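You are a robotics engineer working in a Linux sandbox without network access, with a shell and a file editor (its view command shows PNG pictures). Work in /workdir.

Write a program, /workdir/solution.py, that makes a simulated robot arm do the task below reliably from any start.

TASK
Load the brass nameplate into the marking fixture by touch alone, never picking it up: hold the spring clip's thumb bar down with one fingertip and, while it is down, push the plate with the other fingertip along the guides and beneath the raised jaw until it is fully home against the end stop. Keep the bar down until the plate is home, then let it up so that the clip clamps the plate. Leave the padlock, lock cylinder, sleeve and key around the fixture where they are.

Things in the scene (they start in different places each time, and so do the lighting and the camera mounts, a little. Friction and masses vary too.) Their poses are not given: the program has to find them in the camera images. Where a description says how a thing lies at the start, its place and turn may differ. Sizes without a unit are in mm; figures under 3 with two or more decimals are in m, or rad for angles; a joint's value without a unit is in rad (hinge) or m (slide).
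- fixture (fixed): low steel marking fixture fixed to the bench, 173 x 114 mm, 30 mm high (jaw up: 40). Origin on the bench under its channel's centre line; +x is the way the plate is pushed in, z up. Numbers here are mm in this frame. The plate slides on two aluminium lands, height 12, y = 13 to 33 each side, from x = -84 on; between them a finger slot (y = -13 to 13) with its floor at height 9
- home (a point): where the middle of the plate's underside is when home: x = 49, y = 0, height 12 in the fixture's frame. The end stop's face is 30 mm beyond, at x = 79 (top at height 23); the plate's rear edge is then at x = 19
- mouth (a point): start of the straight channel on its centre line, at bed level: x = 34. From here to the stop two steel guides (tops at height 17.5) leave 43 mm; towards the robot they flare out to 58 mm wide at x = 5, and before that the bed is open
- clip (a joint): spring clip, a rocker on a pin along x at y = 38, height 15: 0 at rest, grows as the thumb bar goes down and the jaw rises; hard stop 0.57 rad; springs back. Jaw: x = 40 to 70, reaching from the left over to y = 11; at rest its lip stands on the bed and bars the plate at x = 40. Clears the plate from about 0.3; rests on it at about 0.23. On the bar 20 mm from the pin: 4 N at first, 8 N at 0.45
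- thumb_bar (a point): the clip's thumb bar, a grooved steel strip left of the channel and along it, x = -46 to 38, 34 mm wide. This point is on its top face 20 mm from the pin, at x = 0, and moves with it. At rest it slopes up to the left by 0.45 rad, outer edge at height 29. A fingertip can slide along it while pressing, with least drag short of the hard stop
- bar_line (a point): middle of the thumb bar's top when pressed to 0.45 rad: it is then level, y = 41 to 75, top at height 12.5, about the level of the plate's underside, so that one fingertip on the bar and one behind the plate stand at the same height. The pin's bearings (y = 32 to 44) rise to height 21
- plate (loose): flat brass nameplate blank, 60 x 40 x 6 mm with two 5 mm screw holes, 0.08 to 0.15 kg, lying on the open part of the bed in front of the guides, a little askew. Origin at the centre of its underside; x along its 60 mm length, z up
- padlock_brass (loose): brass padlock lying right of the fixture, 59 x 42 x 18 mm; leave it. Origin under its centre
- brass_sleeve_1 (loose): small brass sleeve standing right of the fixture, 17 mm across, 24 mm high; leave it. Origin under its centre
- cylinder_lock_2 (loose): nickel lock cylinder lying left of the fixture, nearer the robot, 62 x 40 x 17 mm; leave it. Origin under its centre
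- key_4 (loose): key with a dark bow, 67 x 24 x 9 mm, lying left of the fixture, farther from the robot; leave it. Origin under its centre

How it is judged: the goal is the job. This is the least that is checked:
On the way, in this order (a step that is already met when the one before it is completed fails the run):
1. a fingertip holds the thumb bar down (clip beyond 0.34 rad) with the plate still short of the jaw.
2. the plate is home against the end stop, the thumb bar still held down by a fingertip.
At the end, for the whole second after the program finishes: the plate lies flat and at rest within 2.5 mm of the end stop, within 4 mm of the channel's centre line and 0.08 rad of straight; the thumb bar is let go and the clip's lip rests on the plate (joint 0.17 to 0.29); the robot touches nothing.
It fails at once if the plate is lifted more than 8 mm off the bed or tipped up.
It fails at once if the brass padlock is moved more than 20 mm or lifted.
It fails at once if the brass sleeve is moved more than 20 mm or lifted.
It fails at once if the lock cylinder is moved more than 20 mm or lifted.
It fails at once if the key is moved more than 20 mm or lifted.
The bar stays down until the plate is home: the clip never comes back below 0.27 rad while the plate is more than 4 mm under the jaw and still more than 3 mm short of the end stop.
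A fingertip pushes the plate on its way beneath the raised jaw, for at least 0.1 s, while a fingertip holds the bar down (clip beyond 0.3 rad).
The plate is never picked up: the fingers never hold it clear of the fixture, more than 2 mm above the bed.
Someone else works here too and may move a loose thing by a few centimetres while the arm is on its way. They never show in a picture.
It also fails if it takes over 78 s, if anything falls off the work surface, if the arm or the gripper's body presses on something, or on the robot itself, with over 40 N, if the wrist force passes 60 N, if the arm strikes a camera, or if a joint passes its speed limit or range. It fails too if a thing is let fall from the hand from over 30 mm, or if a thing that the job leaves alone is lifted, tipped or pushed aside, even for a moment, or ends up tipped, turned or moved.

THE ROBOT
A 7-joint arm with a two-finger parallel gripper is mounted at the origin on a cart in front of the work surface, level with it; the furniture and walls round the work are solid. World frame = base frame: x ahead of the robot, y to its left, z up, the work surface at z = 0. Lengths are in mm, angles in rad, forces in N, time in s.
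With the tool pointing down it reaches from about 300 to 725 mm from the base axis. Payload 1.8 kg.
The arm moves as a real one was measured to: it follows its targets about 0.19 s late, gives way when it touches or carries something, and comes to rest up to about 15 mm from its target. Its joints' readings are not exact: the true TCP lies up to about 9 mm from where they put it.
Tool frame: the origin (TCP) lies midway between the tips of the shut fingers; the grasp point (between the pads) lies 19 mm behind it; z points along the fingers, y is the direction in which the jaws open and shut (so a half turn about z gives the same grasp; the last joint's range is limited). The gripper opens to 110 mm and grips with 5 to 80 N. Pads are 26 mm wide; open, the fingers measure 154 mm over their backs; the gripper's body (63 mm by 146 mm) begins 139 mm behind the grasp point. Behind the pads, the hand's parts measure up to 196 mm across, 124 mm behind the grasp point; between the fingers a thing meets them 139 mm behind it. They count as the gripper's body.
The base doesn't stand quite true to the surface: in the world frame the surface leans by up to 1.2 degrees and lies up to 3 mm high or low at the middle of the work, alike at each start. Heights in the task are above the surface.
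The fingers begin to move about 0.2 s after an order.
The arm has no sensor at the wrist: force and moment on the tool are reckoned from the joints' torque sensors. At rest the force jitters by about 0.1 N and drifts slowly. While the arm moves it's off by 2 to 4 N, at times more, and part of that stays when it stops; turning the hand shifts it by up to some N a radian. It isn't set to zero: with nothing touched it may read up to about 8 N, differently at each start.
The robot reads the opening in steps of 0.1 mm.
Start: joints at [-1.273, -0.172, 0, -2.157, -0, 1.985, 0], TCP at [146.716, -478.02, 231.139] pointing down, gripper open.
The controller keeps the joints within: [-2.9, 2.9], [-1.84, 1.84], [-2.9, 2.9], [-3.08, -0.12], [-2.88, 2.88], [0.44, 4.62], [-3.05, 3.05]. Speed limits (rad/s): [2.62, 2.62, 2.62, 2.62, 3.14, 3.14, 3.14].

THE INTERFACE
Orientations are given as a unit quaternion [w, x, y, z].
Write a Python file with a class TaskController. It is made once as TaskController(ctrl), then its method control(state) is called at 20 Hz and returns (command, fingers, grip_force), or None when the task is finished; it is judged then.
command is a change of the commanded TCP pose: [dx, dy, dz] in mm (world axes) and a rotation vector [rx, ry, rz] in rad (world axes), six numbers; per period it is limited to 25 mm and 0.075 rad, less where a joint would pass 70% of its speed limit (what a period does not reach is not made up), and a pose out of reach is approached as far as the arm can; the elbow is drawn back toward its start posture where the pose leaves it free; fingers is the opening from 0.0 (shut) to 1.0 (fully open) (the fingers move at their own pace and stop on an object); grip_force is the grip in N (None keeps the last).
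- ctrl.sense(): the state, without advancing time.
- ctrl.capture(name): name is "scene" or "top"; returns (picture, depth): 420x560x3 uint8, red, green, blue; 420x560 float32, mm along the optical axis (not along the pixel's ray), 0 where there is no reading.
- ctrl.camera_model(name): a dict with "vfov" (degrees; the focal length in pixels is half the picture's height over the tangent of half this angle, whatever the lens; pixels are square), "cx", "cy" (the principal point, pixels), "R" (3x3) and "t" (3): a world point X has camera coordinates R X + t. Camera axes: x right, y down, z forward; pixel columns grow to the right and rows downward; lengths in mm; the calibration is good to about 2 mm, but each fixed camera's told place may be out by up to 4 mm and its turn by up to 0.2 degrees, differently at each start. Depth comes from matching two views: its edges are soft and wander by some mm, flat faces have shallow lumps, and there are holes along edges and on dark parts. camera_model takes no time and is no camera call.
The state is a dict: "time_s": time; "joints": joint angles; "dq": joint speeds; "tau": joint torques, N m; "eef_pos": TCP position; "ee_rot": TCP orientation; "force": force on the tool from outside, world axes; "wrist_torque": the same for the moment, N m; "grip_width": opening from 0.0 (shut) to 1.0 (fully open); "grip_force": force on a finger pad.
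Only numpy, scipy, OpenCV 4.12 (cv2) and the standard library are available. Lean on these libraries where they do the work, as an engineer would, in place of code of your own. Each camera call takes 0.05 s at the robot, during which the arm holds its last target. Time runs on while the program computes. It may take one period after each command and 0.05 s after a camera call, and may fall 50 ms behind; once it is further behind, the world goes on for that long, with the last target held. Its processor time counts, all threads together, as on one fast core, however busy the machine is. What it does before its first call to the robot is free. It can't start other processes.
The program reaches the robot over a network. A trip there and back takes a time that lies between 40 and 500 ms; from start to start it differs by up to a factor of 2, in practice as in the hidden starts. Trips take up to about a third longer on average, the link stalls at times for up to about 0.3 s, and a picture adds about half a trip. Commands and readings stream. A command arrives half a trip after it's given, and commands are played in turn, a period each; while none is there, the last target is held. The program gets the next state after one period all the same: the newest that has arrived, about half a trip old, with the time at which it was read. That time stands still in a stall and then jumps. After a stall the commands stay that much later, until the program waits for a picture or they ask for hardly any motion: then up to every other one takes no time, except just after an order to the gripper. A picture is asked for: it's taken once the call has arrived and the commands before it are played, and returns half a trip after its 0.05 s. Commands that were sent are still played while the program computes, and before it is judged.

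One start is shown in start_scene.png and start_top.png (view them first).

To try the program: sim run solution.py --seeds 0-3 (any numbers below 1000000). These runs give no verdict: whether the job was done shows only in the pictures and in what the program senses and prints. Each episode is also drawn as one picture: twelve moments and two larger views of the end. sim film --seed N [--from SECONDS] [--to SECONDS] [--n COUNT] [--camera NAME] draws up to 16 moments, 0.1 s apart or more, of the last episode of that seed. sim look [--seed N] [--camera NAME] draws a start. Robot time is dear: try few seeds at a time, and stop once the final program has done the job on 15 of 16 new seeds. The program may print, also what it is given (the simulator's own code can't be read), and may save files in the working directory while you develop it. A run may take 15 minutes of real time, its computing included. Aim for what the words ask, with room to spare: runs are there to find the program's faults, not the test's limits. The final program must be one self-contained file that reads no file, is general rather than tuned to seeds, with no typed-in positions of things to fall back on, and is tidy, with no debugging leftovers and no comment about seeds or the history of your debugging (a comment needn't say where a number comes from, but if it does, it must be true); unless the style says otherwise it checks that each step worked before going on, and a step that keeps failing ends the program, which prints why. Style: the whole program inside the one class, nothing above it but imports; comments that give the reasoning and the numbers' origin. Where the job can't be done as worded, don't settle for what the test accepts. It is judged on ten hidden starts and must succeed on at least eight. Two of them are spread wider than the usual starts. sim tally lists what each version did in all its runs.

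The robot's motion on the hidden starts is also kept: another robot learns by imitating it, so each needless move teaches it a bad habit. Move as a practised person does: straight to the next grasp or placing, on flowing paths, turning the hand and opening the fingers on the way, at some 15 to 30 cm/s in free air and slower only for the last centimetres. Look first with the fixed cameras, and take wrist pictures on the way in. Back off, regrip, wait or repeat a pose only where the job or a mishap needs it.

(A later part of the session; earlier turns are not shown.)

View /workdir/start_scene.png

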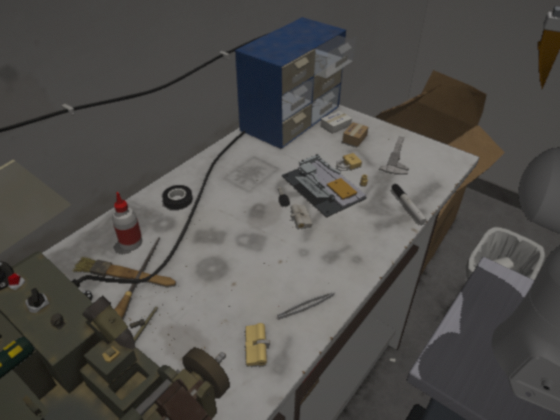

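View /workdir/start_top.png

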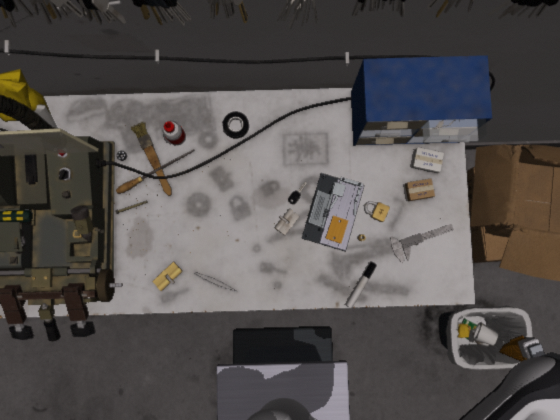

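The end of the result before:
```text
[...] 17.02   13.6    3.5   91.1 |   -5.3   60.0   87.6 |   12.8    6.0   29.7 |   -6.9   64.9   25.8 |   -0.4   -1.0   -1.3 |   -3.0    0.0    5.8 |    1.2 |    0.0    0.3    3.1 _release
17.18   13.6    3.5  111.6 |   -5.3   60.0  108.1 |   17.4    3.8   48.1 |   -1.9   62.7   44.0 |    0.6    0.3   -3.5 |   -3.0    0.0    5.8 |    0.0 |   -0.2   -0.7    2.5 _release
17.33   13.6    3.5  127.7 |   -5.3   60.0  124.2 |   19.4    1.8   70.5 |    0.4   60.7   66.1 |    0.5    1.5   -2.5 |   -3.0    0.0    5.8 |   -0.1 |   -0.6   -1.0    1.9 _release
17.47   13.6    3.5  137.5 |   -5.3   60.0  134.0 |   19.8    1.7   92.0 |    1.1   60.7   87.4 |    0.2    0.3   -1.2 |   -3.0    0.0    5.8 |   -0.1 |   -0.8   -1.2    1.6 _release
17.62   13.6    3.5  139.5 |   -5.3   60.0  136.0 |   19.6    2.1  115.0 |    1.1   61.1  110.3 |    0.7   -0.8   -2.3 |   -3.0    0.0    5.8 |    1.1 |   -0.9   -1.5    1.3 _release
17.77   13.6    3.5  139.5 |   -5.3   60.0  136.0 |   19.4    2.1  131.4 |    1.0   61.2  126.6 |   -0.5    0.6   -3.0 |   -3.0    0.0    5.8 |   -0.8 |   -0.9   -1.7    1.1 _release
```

```bash
cd /workdir && cat solution.py && cat wrap.txt && cat l.py
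```

```text
import cv2
import numpy as np
from scipy.optimize import least_squares
from scipy.spatial.transform import Rotation


class TaskController:
    """Loads the nameplate: the left fingertip (presser) on the thumb bar, the right one (pusher) behind it.

    Pushed at one point across the open bed, the plate veers and catches on a guide's end, so both tips
    first feed it, side by side, as far as the flares. Then the presser steps onto the bar. Dragged along
    it, a tip sticks and slips, so it stays planted, and the pusher swings past it in a straight line as
    the hand turns and the opening changes. Motion is planned as `tips`, a 2 x 3 array of the fingertips'
    front corners (pusher, presser) in the fixture's frame. Millimetres, radians, newtons and seconds.
    """

    DT = 0.05
    PUSHER, PRESSER = 0, 1

    # The gripper. Stroke and pad width are the task's; the shapes were measured in scene pictures.
    STROKE = 110.0
    PAD = 26.0
    TIP_SETBACK = 0.7       # each finger's inner face lies this far outside the opening that is read
    BODY_SIDE = 25.0        # from the tool's axis to the flat side of the gripper's body
    # A finger's outline is a wedge that runs out 6 mm past the TCP: (heights above the TCP), (thicknesses).
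    WEDGE = ((-6, 14, 34, 54, 69, 104), (0.5, 11.3, 20.5, 27.8, 31.5, 36))
    # Under load a tip acts as if its front corner lay this far ahead of its middle (felt at the end stop).
    CORNER = 9.0
    # The turned, leaning finger meets the plate this far right of that corner (seen from how plates turn).
    CONTACT_RIGHT = 3.5

    # The fixture and the plate, from the task.
    BED = 12.0
    HOME_X = 49.0
    HALF_PLATE = 30.0

    # The feed.
    FEED_SPAN = 14.0        # between the tips: side by side they just fit the 26 mm slot
    FEED_HEIGHT = 13.0      # midway between the slot's floor (9) and the plate's top (18), just over the lands
    FED_X = -12.0           # the plate's front end is then at 18, well inside the flares (5 to 34)
    FLARE_X = 5.0

    # The stroke.
    BAR_X, BAR_Y = -6.0, 59.0   # the presser's place: about the middle of the bar, 21 mm from its pin
    BAR_DOWN = 10.0         # the bar's top there on its hard stop: 12.5 - 21 * tan(0.57 - 0.45)
    PUSHER_ABOVE = 3.5      # over the presser: clear of the slot's floor, well under the plate's top
    GAP = 12.0              # the tips land this far behind the plate
    HOVER = 52.0            # 22 mm over the fixture, for the errors that are not yet measured there
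    PRESS = 18.0            # aiming this far under the bar's stop gives some 12 N; the spring needs 9
    OVERSHOOT = 8.0         # the pusher aims this far past home, several times the cameras' error
    LAG = 8                 # periods from a command to the reading of its effect (arm and network)

    class Failure(Exception):
        """A step that did not work, with the reason."""

    def __init__(self, ctrl):
        self.ctrl = ctrl
        self.top, self.scene = self._camera("top"), self._camera("scene")
        self.bias = np.zeros(3)         # TCP as the scene camera sees it, less TCP as the joints read it
        self.trim = np.zeros((2, 3))    # added to the planned tips to make up for the joints' friction
        self.planned = []               # the tips asked for, period by period
        self.state, self.fresh = None, True
        self.steps = self._job()

    def control(self, state):
        # While the link stalls, the same reading comes again; it must not be acted on twice.
        self.fresh = self.state is None or state["time_s"] > self.state["time_s"]
        self.state = state
        try:
            return next(self.steps, None)
        except self.Failure as why:
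            print("Stopped:", why)
            return None

    def _require(self, condition, why):
        if not condition:
            raise self.Failure(why)

    # ------------------------------------------------------------------ the job

    def _job(self):
        top_view = self.ctrl.capture("top")
        self.empty_scene, depth = self.ctrl.capture("scene")
        self._fit_fixture(*self._spot_fixture(*top_view), self.empty_scene, depth)
        plate = self._find_plate(self.empty_scene, np.zeros(depth.shape, bool))
        self.target = self.state["eef_pos"], Rotation.from_quat(self.state["ee_rot"], scalar_first=True)

        for _ in range(3):
            yield from self._approach(self._hover(plate))
            plate = self._look(plate)
            trouble = None
            if not self._in_flares(plate):
                plate, trouble = yield from self._feed(plate)
            if not trouble:
                trouble = yield from self._press(plate)
            if not trouble:
                trouble = yield from self._push()
            yield from self._release()
            plate = x, y, yaw = self._inspect()
            # The picture is good to about 2 mm: it confirms the stop that was felt, or settles a doubt.
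            if abs(x - self.HOME_X) <= (2 if trouble else 4) and abs(y) <= 4 and abs(yaw) < 0.12:
                print(f"The plate is home under the clip, seen at x = {x:.0f}, y = {y:.0f} mm"
                      + (f", although {trouble}." if trouble else "."))
                return
            print(f"The plate is at x = {x:.0f}, y = {y:.0f} mm, not home:", trouble or "it stuck")
            # The flares leave the front end 9 mm each side; 7 mm off centre, an edge drops into the slot.
            self._require(abs(y + self.HALF_PLATE * np.sin(yaw)) < 10 and abs(y) <= 7,
                          "the plate is caught on a guide or in the slot, and more pushing would force it")
        raise self.Failure("the plate would not go home in three strokes")

    def _in_flares(self, plate):
        return plate[0] + self.HALF_PLATE > self.FLARE_X + 7

    def _behind(self, plate, height):
        """The tips side by side behind the plate, clear of its rear edge however that is askew."""
        x, y, yaw = plate
        rear = x - self.HALF_PLATE / np.cos(yaw) - self.FEED_SPAN * abs(np.tan(yaw)) - self.GAP
        return np.array([[rear, y - self.FEED_SPAN / 2, height], [rear, y + self.FEED_SPAN / 2, height]])

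    def _landing(self, plate, height):
        """The tips at the start of the stroke, with the presser at the given height."""
        x, y, yaw = plate
        rear = [x - self.HALF_PLATE - self.GAP, np.clip(y - self.HALF_PLATE * np.sin(yaw), -3, 3) + self.CONTACT_RIGHT]
        return np.array([[*rear, height + self.PUSHER_ABOVE], [self.BAR_X, self.BAR_Y, height]])

    def _hover(self, plate):
        """The tips over the place of the first touch."""
        if self._in_flares(plate):
            return self._landing(plate, self.HOVER)
        # The last 0.6 rad of the hand's turn is left for the descent: here it still shows the scene
        # camera its broad side.
        tips = self._behind(plate, self.HOVER)
        return Rotation.from_euler("z", -0.6).apply(tips - tips.mean(0)) + tips.mean(0)

    def _approach(self, tips):
        """One curve to the tips, coming in from above, turning the hand and setting the fingers on the way."""
        (start, first), (end, last, opening) = self.target, self._hand(tips)
        via = end + [0, 0, min(70, np.linalg.norm(end - start) / 2)]
        turn = (last * first.inv()).as_rotvec()
        # 20 cm/s on average makes the peak about 30 cm/s.
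        for u in self._ramp(max(np.linalg.norm(end - start) / 200, np.linalg.norm(turn) / 0.6, 0.8)):
            yield self._command((1 - u) ** 2 * start + 2 * u * (1 - u) * via + u * u * end,
                                Rotation.from_rotvec(u * turn) * first, opening)
        # The arm is 0.19 s behind its target; let it arrive so that picture and reading agree.
        for _ in range(5):
            yield self._command(end, last, opening)
        self.planned, self.trim = [tips], np.zeros((2, 3))

    def _look(self, plate):
        """One picture from just above the fixture: where the fingers truly are, and where the plate is now."""
        picture, depth = self.ctrl.capture("scene")
        self.state = self.ctrl.sense()
        before = self.bias
        self._measure_bias(picture, depth)
        # Plan on from where the tips are; what the target differs from that by starts the trim.
        aimed = self.planned[-1] + self.axes.apply(self.bias - before, inverse=True)
        self.planned, self.trim = [self._tips()], aimed - self._tips()
        now = self._find_plate(picture, self._outline(self.scene, self._solids(115), 2))
        # The earlier, unhidden view is the better one unless the plate has been moved since.
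        return now if np.any(abs(now - plate) > [2.5, 2.5, 0.12]) else plate

    def _feed(self, plate):
        """Square the plate and feed it into the flares. Returns its new pose and what went wrong, if anything."""
        start, low = self.planned[-1], self._behind(plate, self.FEED_HEIGHT)
        # Sideways first, blending into the descent; a plate that was moved only lengthens that part.
        sideways, down = 0.8 + abs((low - start).mean(0)[:2]).max() / 150, 1.0
        for t in np.arange(self.DT, sideways - 0.8 + down + self.DT, self.DT):
            u, v = self._ease(t / sideways), self._ease((t - sideways + 0.8) / down)
            yield self._follow(start + (low - start) * [u, u, v], trimmed=1)
        # Nothing is touched here, so the height is steered: the tips must be under the plate's top before
        # they reach it. The push can begin 6 mm early, as the arm follows late.
        for _ in range(40):
            if self._tips()[:, 2].max() < self.FEED_HEIGHT + 6:
                break
            yield self._follow(low, trimmed=1)
        else:
            return plate, "the tips did not come down behind the plate"

        # The plate stays square while it is steered by less than about 1 in 4, so it is only partly centred.
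        # A tip's front edge is half a pad ahead of its middle.
        reach = self.PAD / 2 - self.CORNER + self.HALF_PLATE
        travel = self.FED_X - reach - low[0, 0]
        end = low + [travel, np.clip(-plate[1], -0.12 * travel, 0.12 * travel), 0]
        for u in self._ramp(max(travel / 35, 0.6)):
            yield self._follow(low + (end - low) * u, trimmed=1)
        for _ in range(40):
            x, y, z = self._tips().mean(0)
            if x + reach > self.FED_X - 8:
                if z > self.BED + 5:
                    return plate, "the tips passed over the plate"
                return np.array([self.FED_X, y, 0.0]), None
            yield self._follow(end, trimmed=1)
        return plate, "the plate did not enter the flares"

    def _press(self, plate):
        """Step onto the bar and press it to its stop. Returns what went wrong, if anything."""
        start, end = self.planned[-1], self._landing(plate, self.BAR_DOWN - self.PRESS)
        # One arc: up over the bar's edge (29), across while opening and turning, and down. From the hover
        # only its second half is needed.
        rise = max(self.HOVER - 6 - start[self.PRESSER, 2], 0)
        lead = 0.8 if rise > 10 else 0.0
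        for t in np.arange(self.DT, lead + 1.3 + self.DT, self.DT):
            up, down = self._ease(t / 0.55), self._ease((t - lead) / 1.3)
            across = self._ease((t - 0.3 * lead) / 0.9)
            tips = start + (end - start) * [across, across, down] + [0, 0, rise * (up - down)]
            # The fingers open at their own pace, so trimming waits until they have.
            yield self._follow(tips, trimmed=[[1, 1, 1], [1, 1, 0]] if t > lead + 0.6 else 0)
            if t <= lead + 0.4:
                unloaded = self._force()[2]
        # The bar is down when the presser stands at its height and carries the spring (4 N and more).
        for waited in range(40):
            if self._tips()[self.PRESSER, 2] < self.BAR_DOWN + 3 and self._force()[2] > unloaded + 3:
                return None
            end = end - [0, 0, 0.5 * (waited > self.LAG)]
            yield self._follow(end, trimmed=[[1, 1, 1], [1, 1, 0]])
        return "the thumb bar did not go down"

    def _push(self):
        """Push the plate home with the bar held down. Returns what went wrong, if anything."""
        start = self.planned[-1].copy()
        home = self.HOME_X - self.HALF_PLATE
        # Friction holds the presser where it landed, so the pusher is planned from there. The landing
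        # error goes into both tips' trim: it then only leans on the bar, and does not misplace the pusher.
        planted = self._tips()[self.PRESSER, :2]
        self.trim[:, :2] += start[self.PRESSER, :2] - planted
        start[self.PRESSER, :2] = planted
        lowest, deeper = self.BAR_DOWN + 2, 0.0

        def towards(x):
            nonlocal lowest, deeper
            # Should the bar rise 2 mm off its stop (to 0.47 rad, the jaw still well clear), press harder.
            height = self._tips()[self.PRESSER, 2]
            lowest = min(lowest, height)
            deeper = min(deeper + 0.5 * (height > lowest + 2), 12)
            tips = start - [0, 0, deeper]
            # The pusher brings the plate's rear end over to the centre line on the way.
            centred = self._ease((x - start[self.PUSHER, 0]) / 45)
            tips[self.PUSHER, :2] = x, (1 - centred) * start[self.PUSHER, 1] + centred * self.CONTACT_RIGHT
            return self._follow(tips, trimmed=[[0, 1, 1], [0, 0, 0]])

        x = start[self.PUSHER, 0]
        for _ in range(2):
            # 40 mm/s on average: slow enough that the plate does not coast ahead of the finger.
            first, last = x, home + self.OVERSHOOT
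            for u in self._ramp(max((last - first) / 40, 0.8)):
                x = first + (last - first) * u
                yield towards(x)
                # If the pusher is blocked early, the turning hand forces the presser back along the bar.
                pusher, presser = self._tips()[:, 0]
                if presser < planted[0] - 5 and pusher < home - self.OVERSHOOT:
                    break
            else:
                # The end stop shows as the pusher standing still near home, well behind its plan.
                reached = []
                for _ in range(40):
                    pusher, presser_height = self._tips()[self.PUSHER, 0], self._tips()[self.PRESSER, 2]
                    reached += [pusher] * self.fresh
                    if pusher > last:
                        return "the pusher met no end stop"
                    if len(reached) > 3 and pusher - reached[-4] < 0.5 and pusher > home - self.OVERSHOOT:
                        if self.planned[-self.LAG][self.PUSHER, 0] - pusher > 4:
                            return None if presser_height < self.BAR_DOWN + 5 else "the thumb bar came up"
                        x += 0.5
                    yield towards(x)
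            # Jammed: ease off. A plate that is under the jaw (x = 40) gets another push with the bar
            # still down; one that is short of it needs a look first.
< truncated lines 267-401 >
...und's are solved for too, so lighting does not matter. With `detail`, only features finer
        than that many pixels are compared, so that broad shadows do not pull at the model.
        """
        shown = [np.cross(f[1] - f[0], f[2] - f[1]) @ (cam["eye"] - f[0]) > 0 for f in faces]
        faces = [f for f, show in zip(faces, shown) if show]
        used, paints = np.unique(np.array(paints)[shown], return_inverse=True)
        corners, cuts = np.vstack(faces), np.cumsum([len(f) for f in faces])[:-1]
        u, v, w, h = cv2.boundingRect(valid.astype(np.uint8))
        valid, image = valid[v:v + h, u:u + w], image[v:v + h, u:u + w].astype(np.float32)
        weight = np.float32(valid)
        spread = cv2.GaussianBlur(weight, (0, 0), detail)[valid] if detail else None

        def features(picture):
            if not detail:
                return picture[valid]
            return picture[valid] - cv2.GaussianBlur(picture * weight, (0, 0), detail)[valid] / spread

        seen = features(image)

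        def paint(x, shades):
            # Painted 4 times finer, then shrunk and blurred like the cameras' soft pictures.
            uv = (self._project(cam, move(corners, x)) - [u, v] + 0.5) * 4 - 0.5
            canvas = np.full((4 * h, 4 * w), shades[-1], np.float32)
            for polygon, shade in zip(np.split(np.round(uv * 16).astype(np.int32), cuts), shades[paints]):
                cv2.fillConvexPoly(canvas, polygon, float(shade), cv2.LINE_8, 4)
            return canvas

        def soften(canvas):
            small = cv2.resize(canvas, (w, h), interpolation=cv2.INTER_AREA)
            return features(cv2.GaussianBlur(small, (0, 0), 0.8))

        x = np.zeros(size)
        for _ in range(3):
            labels = paint(x, np.arange(len(used) + 1))
            cover = np.array([soften(np.float32(labels == k)) for k in range(len(used) + 1)], float)
            # A little ridge keeps the shades of slivers and hidden faces near the mean.
            shades = seen.mean() + np.linalg.solve(cover @ cover.T + 0.5 * np.eye(len(cover)),
                                                   cover @ (seen - seen.mean()))

            def misfit(x):
                return soften(paint(x, shades)) - seen

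            def slopes(x):
                return np.array([(misfit(x + e) - misfit(x - e)) / 2 for e in np.eye(size)]).T

            result = least_squares(misfit, x, slopes, loss="soft_l1", f_scale=0.25 * seen.std(), max_nfev=5)
            x = result.x
        return x, 1 - result.fun.var() / seen.var()

    # ------------------------------------------------------------------ finding things

    def _spot_fixture(self, picture, depth):
        """The fixture's rough (x, y, yaw): its plan is sought in the top view, in steps of 3 mm and 3 degrees."""
        xs, ys = np.arange(220, 830, 3.0), np.arange(-450, 450, 3.0)    # the arm's reach, with a margin
        grid = np.dstack([*np.meshgrid(xs, ys, indexing="ij"), np.full((len(xs), len(ys)), self.BED)])
        # Brightness alone can be fooled by the robot's shadow, so height is matched too. The two are
        # scaled to about the same spread: 20 mm counts like the step from black base to bright bed.
        heights = np.where(depth > 0, self.top["eye"][2] + depth * self.top["rays"][..., 2], 0)
        heights = np.clip(cv2.medianBlur(np.float32(heights), 3), -15, 45)
        plan = self._rectify(self.top, np.dstack([np.log(picture.max(2) + 10.0), heights / 20]), grid)
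        # (x from, x to, y from, y to, log brightness, height): base, bed, plate's area, end stop, bar, jaw.
        parts = ((-86, 87, -35, 79, -1, 5.5), (-84, 85, -33, 33, 0, 12), (-65, -15, -18, 18, 0, 18),
                 (79, 87, -28, 28, -0.2, 23), (-46, 38, 41, 72, -0.4, 22), (40, 70, 11, 41, -0.2, 25))
        a, b = np.mgrid[-42:43, -42:43] * 3.0
        best = (-1,)
        for yaw in np.radians(np.arange(-60, 61, 3)):
            x, y = a * np.cos(yaw) + b * np.sin(yaw), b * np.cos(yaw) - a * np.sin(yaw)
            template = np.zeros((*x.shape, 2), np.float32)
            for x0, x1, y0, y1, brightness, height in parts:
                template[(x > x0) & (x < x1) & (y > y0) & (y < y1)] = brightness, height / 20
            near = np.float32((abs(x) < 96) & (y > -43) & (y < 88))
            scores = cv2.matchTemplate(plan, template, cv2.TM_CCOEFF_NORMED, mask=near)
            _, score, _, (j, i) = cv2.minMaxLoc(np.nan_to_num(scores, posinf=0, neginf=0))
            best = max(best, (score, xs[i + 42], ys[j + 42], yaw))
        self._require(best[0] > 0.45, "the fixture is not in the top picture")
        return best[1:]

    def _fit_fixture(self, x, y, yaw, scene_picture, scene_depth):
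        """Set the fixture's frame as the scene camera sees it, the camera that later sees the fingers."""
        # The bench's height and lean: a plane through the depth round the fixture, clutter trimmed off.
        points = self.scene["eye"] + scene_depth[..., None] * self.scene["rays"] - [x, y, 0]
        bench = (scene_depth > 0) & (np.hypot(points[..., 0], points[..., 1]) < 220)
        flat = np.dstack([points[..., :2], np.ones(bench.shape)])[bench]
        heights, plane = points[bench][:, 2], np.zeros(3)
        for band in (15, 8, 5, 4, 4, 4):
            inside = abs(flat @ plane - heights) < band
            plane = np.linalg.lstsq(flat[inside], heights[inside], rcond=None)[0]
        lean = Rotation.align_vectors([[-plane[0], -plane[1], 1]], [[0, 0, 1]])[0]
        self.origin, self.axes = np.array([x, y, plane[2]]), lean * Rotation.from_euler("z", yaw)
        # The bench is grey, so it gives the colour of the light.
        white = np.median(scene_picture[bench], axis=0)
        self.blue_gain = white[0] / white[2]

        # The model: base, bed, end stop, guides, rear bearing, jaw and bar. Sizes that the task does not
        # give were read from rectified pictures.
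        model = (self._box(-86, 87, -35, 79, 0, 5.5) + self._box(-84, 85, -33, 33, 5.5, 12)
                 + self._box(79, 87, -28, 28, 12, 23) + self._box(34, 79, -28, -21.5, 12, 17.5)
                 + self._box(34, 79, 21.5, 28, 12, 17.5) + self._box(-55, -47, 32, 44, 5.5, 21)
                 + self._box(40, 70, 11, 41, 21, 25)
                 + self._prism([(43.1, 11.4), (73.7, 26.1), (72.4, 28.8), (41.8, 14.1)], -46, 38))
        # The base is black on every side; with a shade of its own, a side could pass for bench.
        paints = np.maximum(np.arange(len(model)), 5)
        not_brass = cv2.dilate(np.uint8(self._brass(scene_picture) > 0.5), np.ones((3, 3))) == 0

        def move(points, shift):
            turn = Rotation.from_rotvec(self.axes.apply([0, 0, shift[2] / 100]))
            return turn.apply(points - self.origin) + self.origin + self.axes.apply([*shift[:2], 0])

        # Coarse to fine, since the two cameras' told places can disagree by a few pixels.
        for detail in (None, 4, 1.5):
            faces = [self._world(face) for face in model]
            valid = self._outline(self.scene, [np.vstack(faces)], 4) & not_brass
            shift, quality = self._fit(self.scene, scene_picture.mean(2), valid, faces, paints, move, 3, detail)
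            self.origin = move(self.origin, shift)
            self.axes = self.axes * Rotation.from_euler("z", shift[2] / 100)
        # The plain model explains about 0.6 of the fine detail, and about 0.3 under the worst shadows.
        self._require(quality > 0.2, "the fixture in the scene picture does not match its model")

    def _brass(self, picture):
        """0 to 1 for grey to brass, from a colour ratio that holds in shadow too."""
        red, blue = picture[..., 0].astype(np.float32), picture[..., 2] * np.float32(self.blue_gain)
        return np.clip((red - blue) / (red + blue + 10) / 0.3, 0, 1)

    def _find_plate(self, picture, hidden):
        """The plate's (x, y, yaw) in the fixture's frame, from the scene pixels that are not hidden."""
        xs, ys = np.arange(-135, 110.0), np.arange(-80, 81.0)
        grid = np.dstack([*np.meshgrid(xs, ys, indexing="ij"), np.full((len(xs), len(ys)), self.BED + 6)])
        grid = self._world(grid.reshape(-1, 3)).reshape(grid.shape)
        # Brass speaks for the plate, grey against it, and hidden pixels say nothing.
        votes = self._rectify(self.scene, (2 * self._brass(picture) - 1) * ~hidden, grid)
        # Seen from the side, the plate's 6 mm edges widen its outline towards the camera.
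        eye = self._local(self.scene["eye"])
        skirt = 6 * eye[:2] / eye[2]
        best = (-np.inf,)
        for yaw in np.radians(np.arange(-40, 41, 2)):
            face = Rotation.from_euler("z", yaw).apply([[x, y, 0] for x in (-30, 30) for y in (-20, 20)])[:, :2]
            outline = np.round((np.vstack([face, face + skirt])[:, ::-1] + 45) * 16).astype(np.int32)
            template = cv2.fillConvexPoly(np.zeros((91, 91), np.float32), cv2.convexHull(outline), 1, cv2.LINE_8, 4)
            _, score, _, (j, i) = cv2.minMaxLoc(cv2.matchTemplate(votes, template, cv2.TM_CCORR))
            best = max(best, (score, xs[i + 45], ys[j + 45], yaw))
        # The score is in square millimetres: the whole top face has 2400, under the jaw about half shows.
        self._require(best[0] > 500, "the plate is not to be seen on the fixture")
        return np.array(best[1:])

    def _fingers(self, length):
        """Both fingers' faces up to some length behind the TCP, where the readings and the bias put them."""
        state = self.state
        heights = [h for h in self.WEDGE[0] if h < length] + [length]
        back = [(np.interp(h, *self.WEDGE), -h) for h in heights]
        faces = self._prism(np.array([(0, -length)] + back[::-1] + [(0, -heights[0])]), -self.PAD / 2, self.PAD / 2)
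        hand = Rotation.from_quat(state["ee_rot"], scalar_first=True)
        half = state["grip_width"] * self.STROKE / 2 + self.TIP_SETBACK
        return [[hand.apply((f + [0, half, 0]) * [side, side, 1]) + state["eef_pos"] + self.bias for f in faces]
                for side in (1, -1)]

    def _solids(self, length):
        """The same as two sets of corners."""
        return [np.vstack(faces) for faces in self._fingers(length)]

    def _measure_bias(self, picture, depth):
        """Find the orange fingers, to learn how far they are from where the joint readings put them."""
        cam, state = self.scene, self.state
        ray = state["eef_pos"] - cam["eye"]
        across = np.linalg.svd(ray[None])[2][1:]
        orange = picture[..., 0] - picture[..., 2] * self.blue_gain
        # Brass things behind the fingers would blur their outline, so those pixels are left out.
        usable = cv2.dilate(np.uint8(self._brass(self.empty_scene) > 0.5), np.ones((3, 3))) == 0

        # Whole pixels first: slide the fingers' outline over the picture, 12 pixels (25 mm) each way.
        whole = self._outline(cam, self._solids(104), 0)
        near = self._outline(cam, self._solids(60), 4)
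        u, v, w, h = cv2.boundingRect(np.uint8(near))
        votes = np.pad(np.float32((2 * self._brass(picture) - 1) * usable), 12)
        template = np.float32((2 * whole - 1) * near)[v:v + h, u:u + w]
        spot = cv2.minMaxLoc(cv2.matchTemplate(votes[v:v + h + 24, u:u + w + 24], template, cv2.TM_CCORR))[3]
        self.bias = self.bias + (np.array(spot) - 12) @ cam["R"][:2] * (ray @ cam["R"][2]) / cam["f"]

        # Then fractions of a pixel, across the line of sight.
        near = self._outline(cam, self._solids(50), 3)
        faces = sum(self._fingers(104), [])
        shift, quality = self._fit(cam, orange, near & usable, faces, range(len(faces)),
                                   lambda points, x: points + x @ across, 2)
        self.bias = self.bias + shift @ across

        # Along the line of sight from depth. The slim fingers' depth is smeared with what lies behind
        # them, so the broad flat side of the gripper's body is used: the part of it well inside its edges.
        hand = Rotation.from_quat(state["ee_rot"], scalar_first=True)
        patch = hand.apply([[-self.BODY_SIDE, y, z] for y in (-58, 58) for z in (-168, -205)])
        patch += state["eef_pos"] + self.bias
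        pixels = self._outline(cam, [patch], 0) & (depth > 0)
        normal = hand.apply([1, 0, 0])
        gaps = (cam["eye"] + depth[pixels, None] * cam["rays"][pixels] - patch[0]) @ normal
        gaps = gaps[abs(gaps) < 25]
        self._require(quality > 0.5 and len(gaps) > 100, "the hand is not to be seen in the scene picture")
        self.bias = self.bias + ray * np.median(gaps) / (ray @ normal)


import pickle, time
np.set_printoptions(precision=2, suppress=True, linewidth=200)
_Base = TaskController
class _Spy:
    def __init__(s, c, o): s.c = c; s.o = o
    def camera_model(s, n): return s.c.camera_model(n)
    def sense(s): return s.c.sense()
    def capture(s, n):
        r = s.c.capture(n); s.o._pics.append((n, r, s.c.sense())); return r
class TaskController(_Base):
    def __init__(s, c):
        s._pics = []; s._log = []; s._c = c; s._notes = []
        super().__init__(_Spy(c, s))
    def _find_plate(s,*a):
        r=super()._find_plate(*a); s.dbg('plate',r); return r
    def _measure_bias(s,*a):
        super()._measure_bias(*a); s.dbg('bias',s.bias,'fixture',s.origin,s.axes.as_rotvec()[2].round(2))
    def dbg(s, *a): print('%.2f' % s.state['time_s'], *a)
    def control(s, st):
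        t = time.process_time(); r = super().control(st); t = time.process_time() - t
        if hasattr(s, 'axes') and hasattr(s, 'target'):
            fr=[]; g=s.steps
            while g is not None and getattr(g,'gi_frame',None): fr.append(g.gi_frame.f_code.co_name); g=g.gi_yieldfrom
            s._log.append(dict(st=st, tips=s._tips(), ref=(s.planned[-1] if s.planned else np.zeros((2,3))), trim=s.trim.copy(), F=s.axes.apply(st['force'], inverse=True), pos=s.target[0].copy(), rot=s.target[1].as_quat(), ph='/'.join(fr[1:]), w=r[1] if r else 0))
        if r is None:
            fn = 'data/r%d.pkl' % (int(abs(s.top['t']).sum() * 1000) % 100000)
            pickle.dump(dict(log=s._log, pics=s._pics, top=s._c.camera_model('top'), scene=s._c.camera_model('scene'), origin=s.origin, axes=s.axes.as_quat(), bias=s.bias), open(fn, 'wb')); print(fn)
        return r
import pickle,sys,numpy as np
from scipy.spatial.transform import Rotation as Ro
d=pickle.load(open(sys.argv[1],'rb')); s=int(sys.argv[2]); k=int(sys.argv[3]) if len(sys.argv)>3 else 2
f=lambda a:' '.join('%6.1f'%x for x in np.ravel(a))
print('t | ref P | ref L | P | L | F | trim | roterr')
for e in d['log'][s::k]:
    re=Ro.from_quat(d['axes']).inv().apply((Ro.from_quat(e['st']['ee_rot'],scalar_first=True)*Ro.from_quat(e['rot']).inv()).as_rotvec())*100
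    print('%5.2f'%e['st']['time_s'],f(e['ref'][0]),'|',f(e['ref'][1]),'|',f(e['tips'][0]),'|',f(e['tips'][1]),'|',f(e['F']),'|',f(e['trim'][0]),'|',f(e['st']['wrist_torque'][2]*10),'|',f(re),e['ph'])
```

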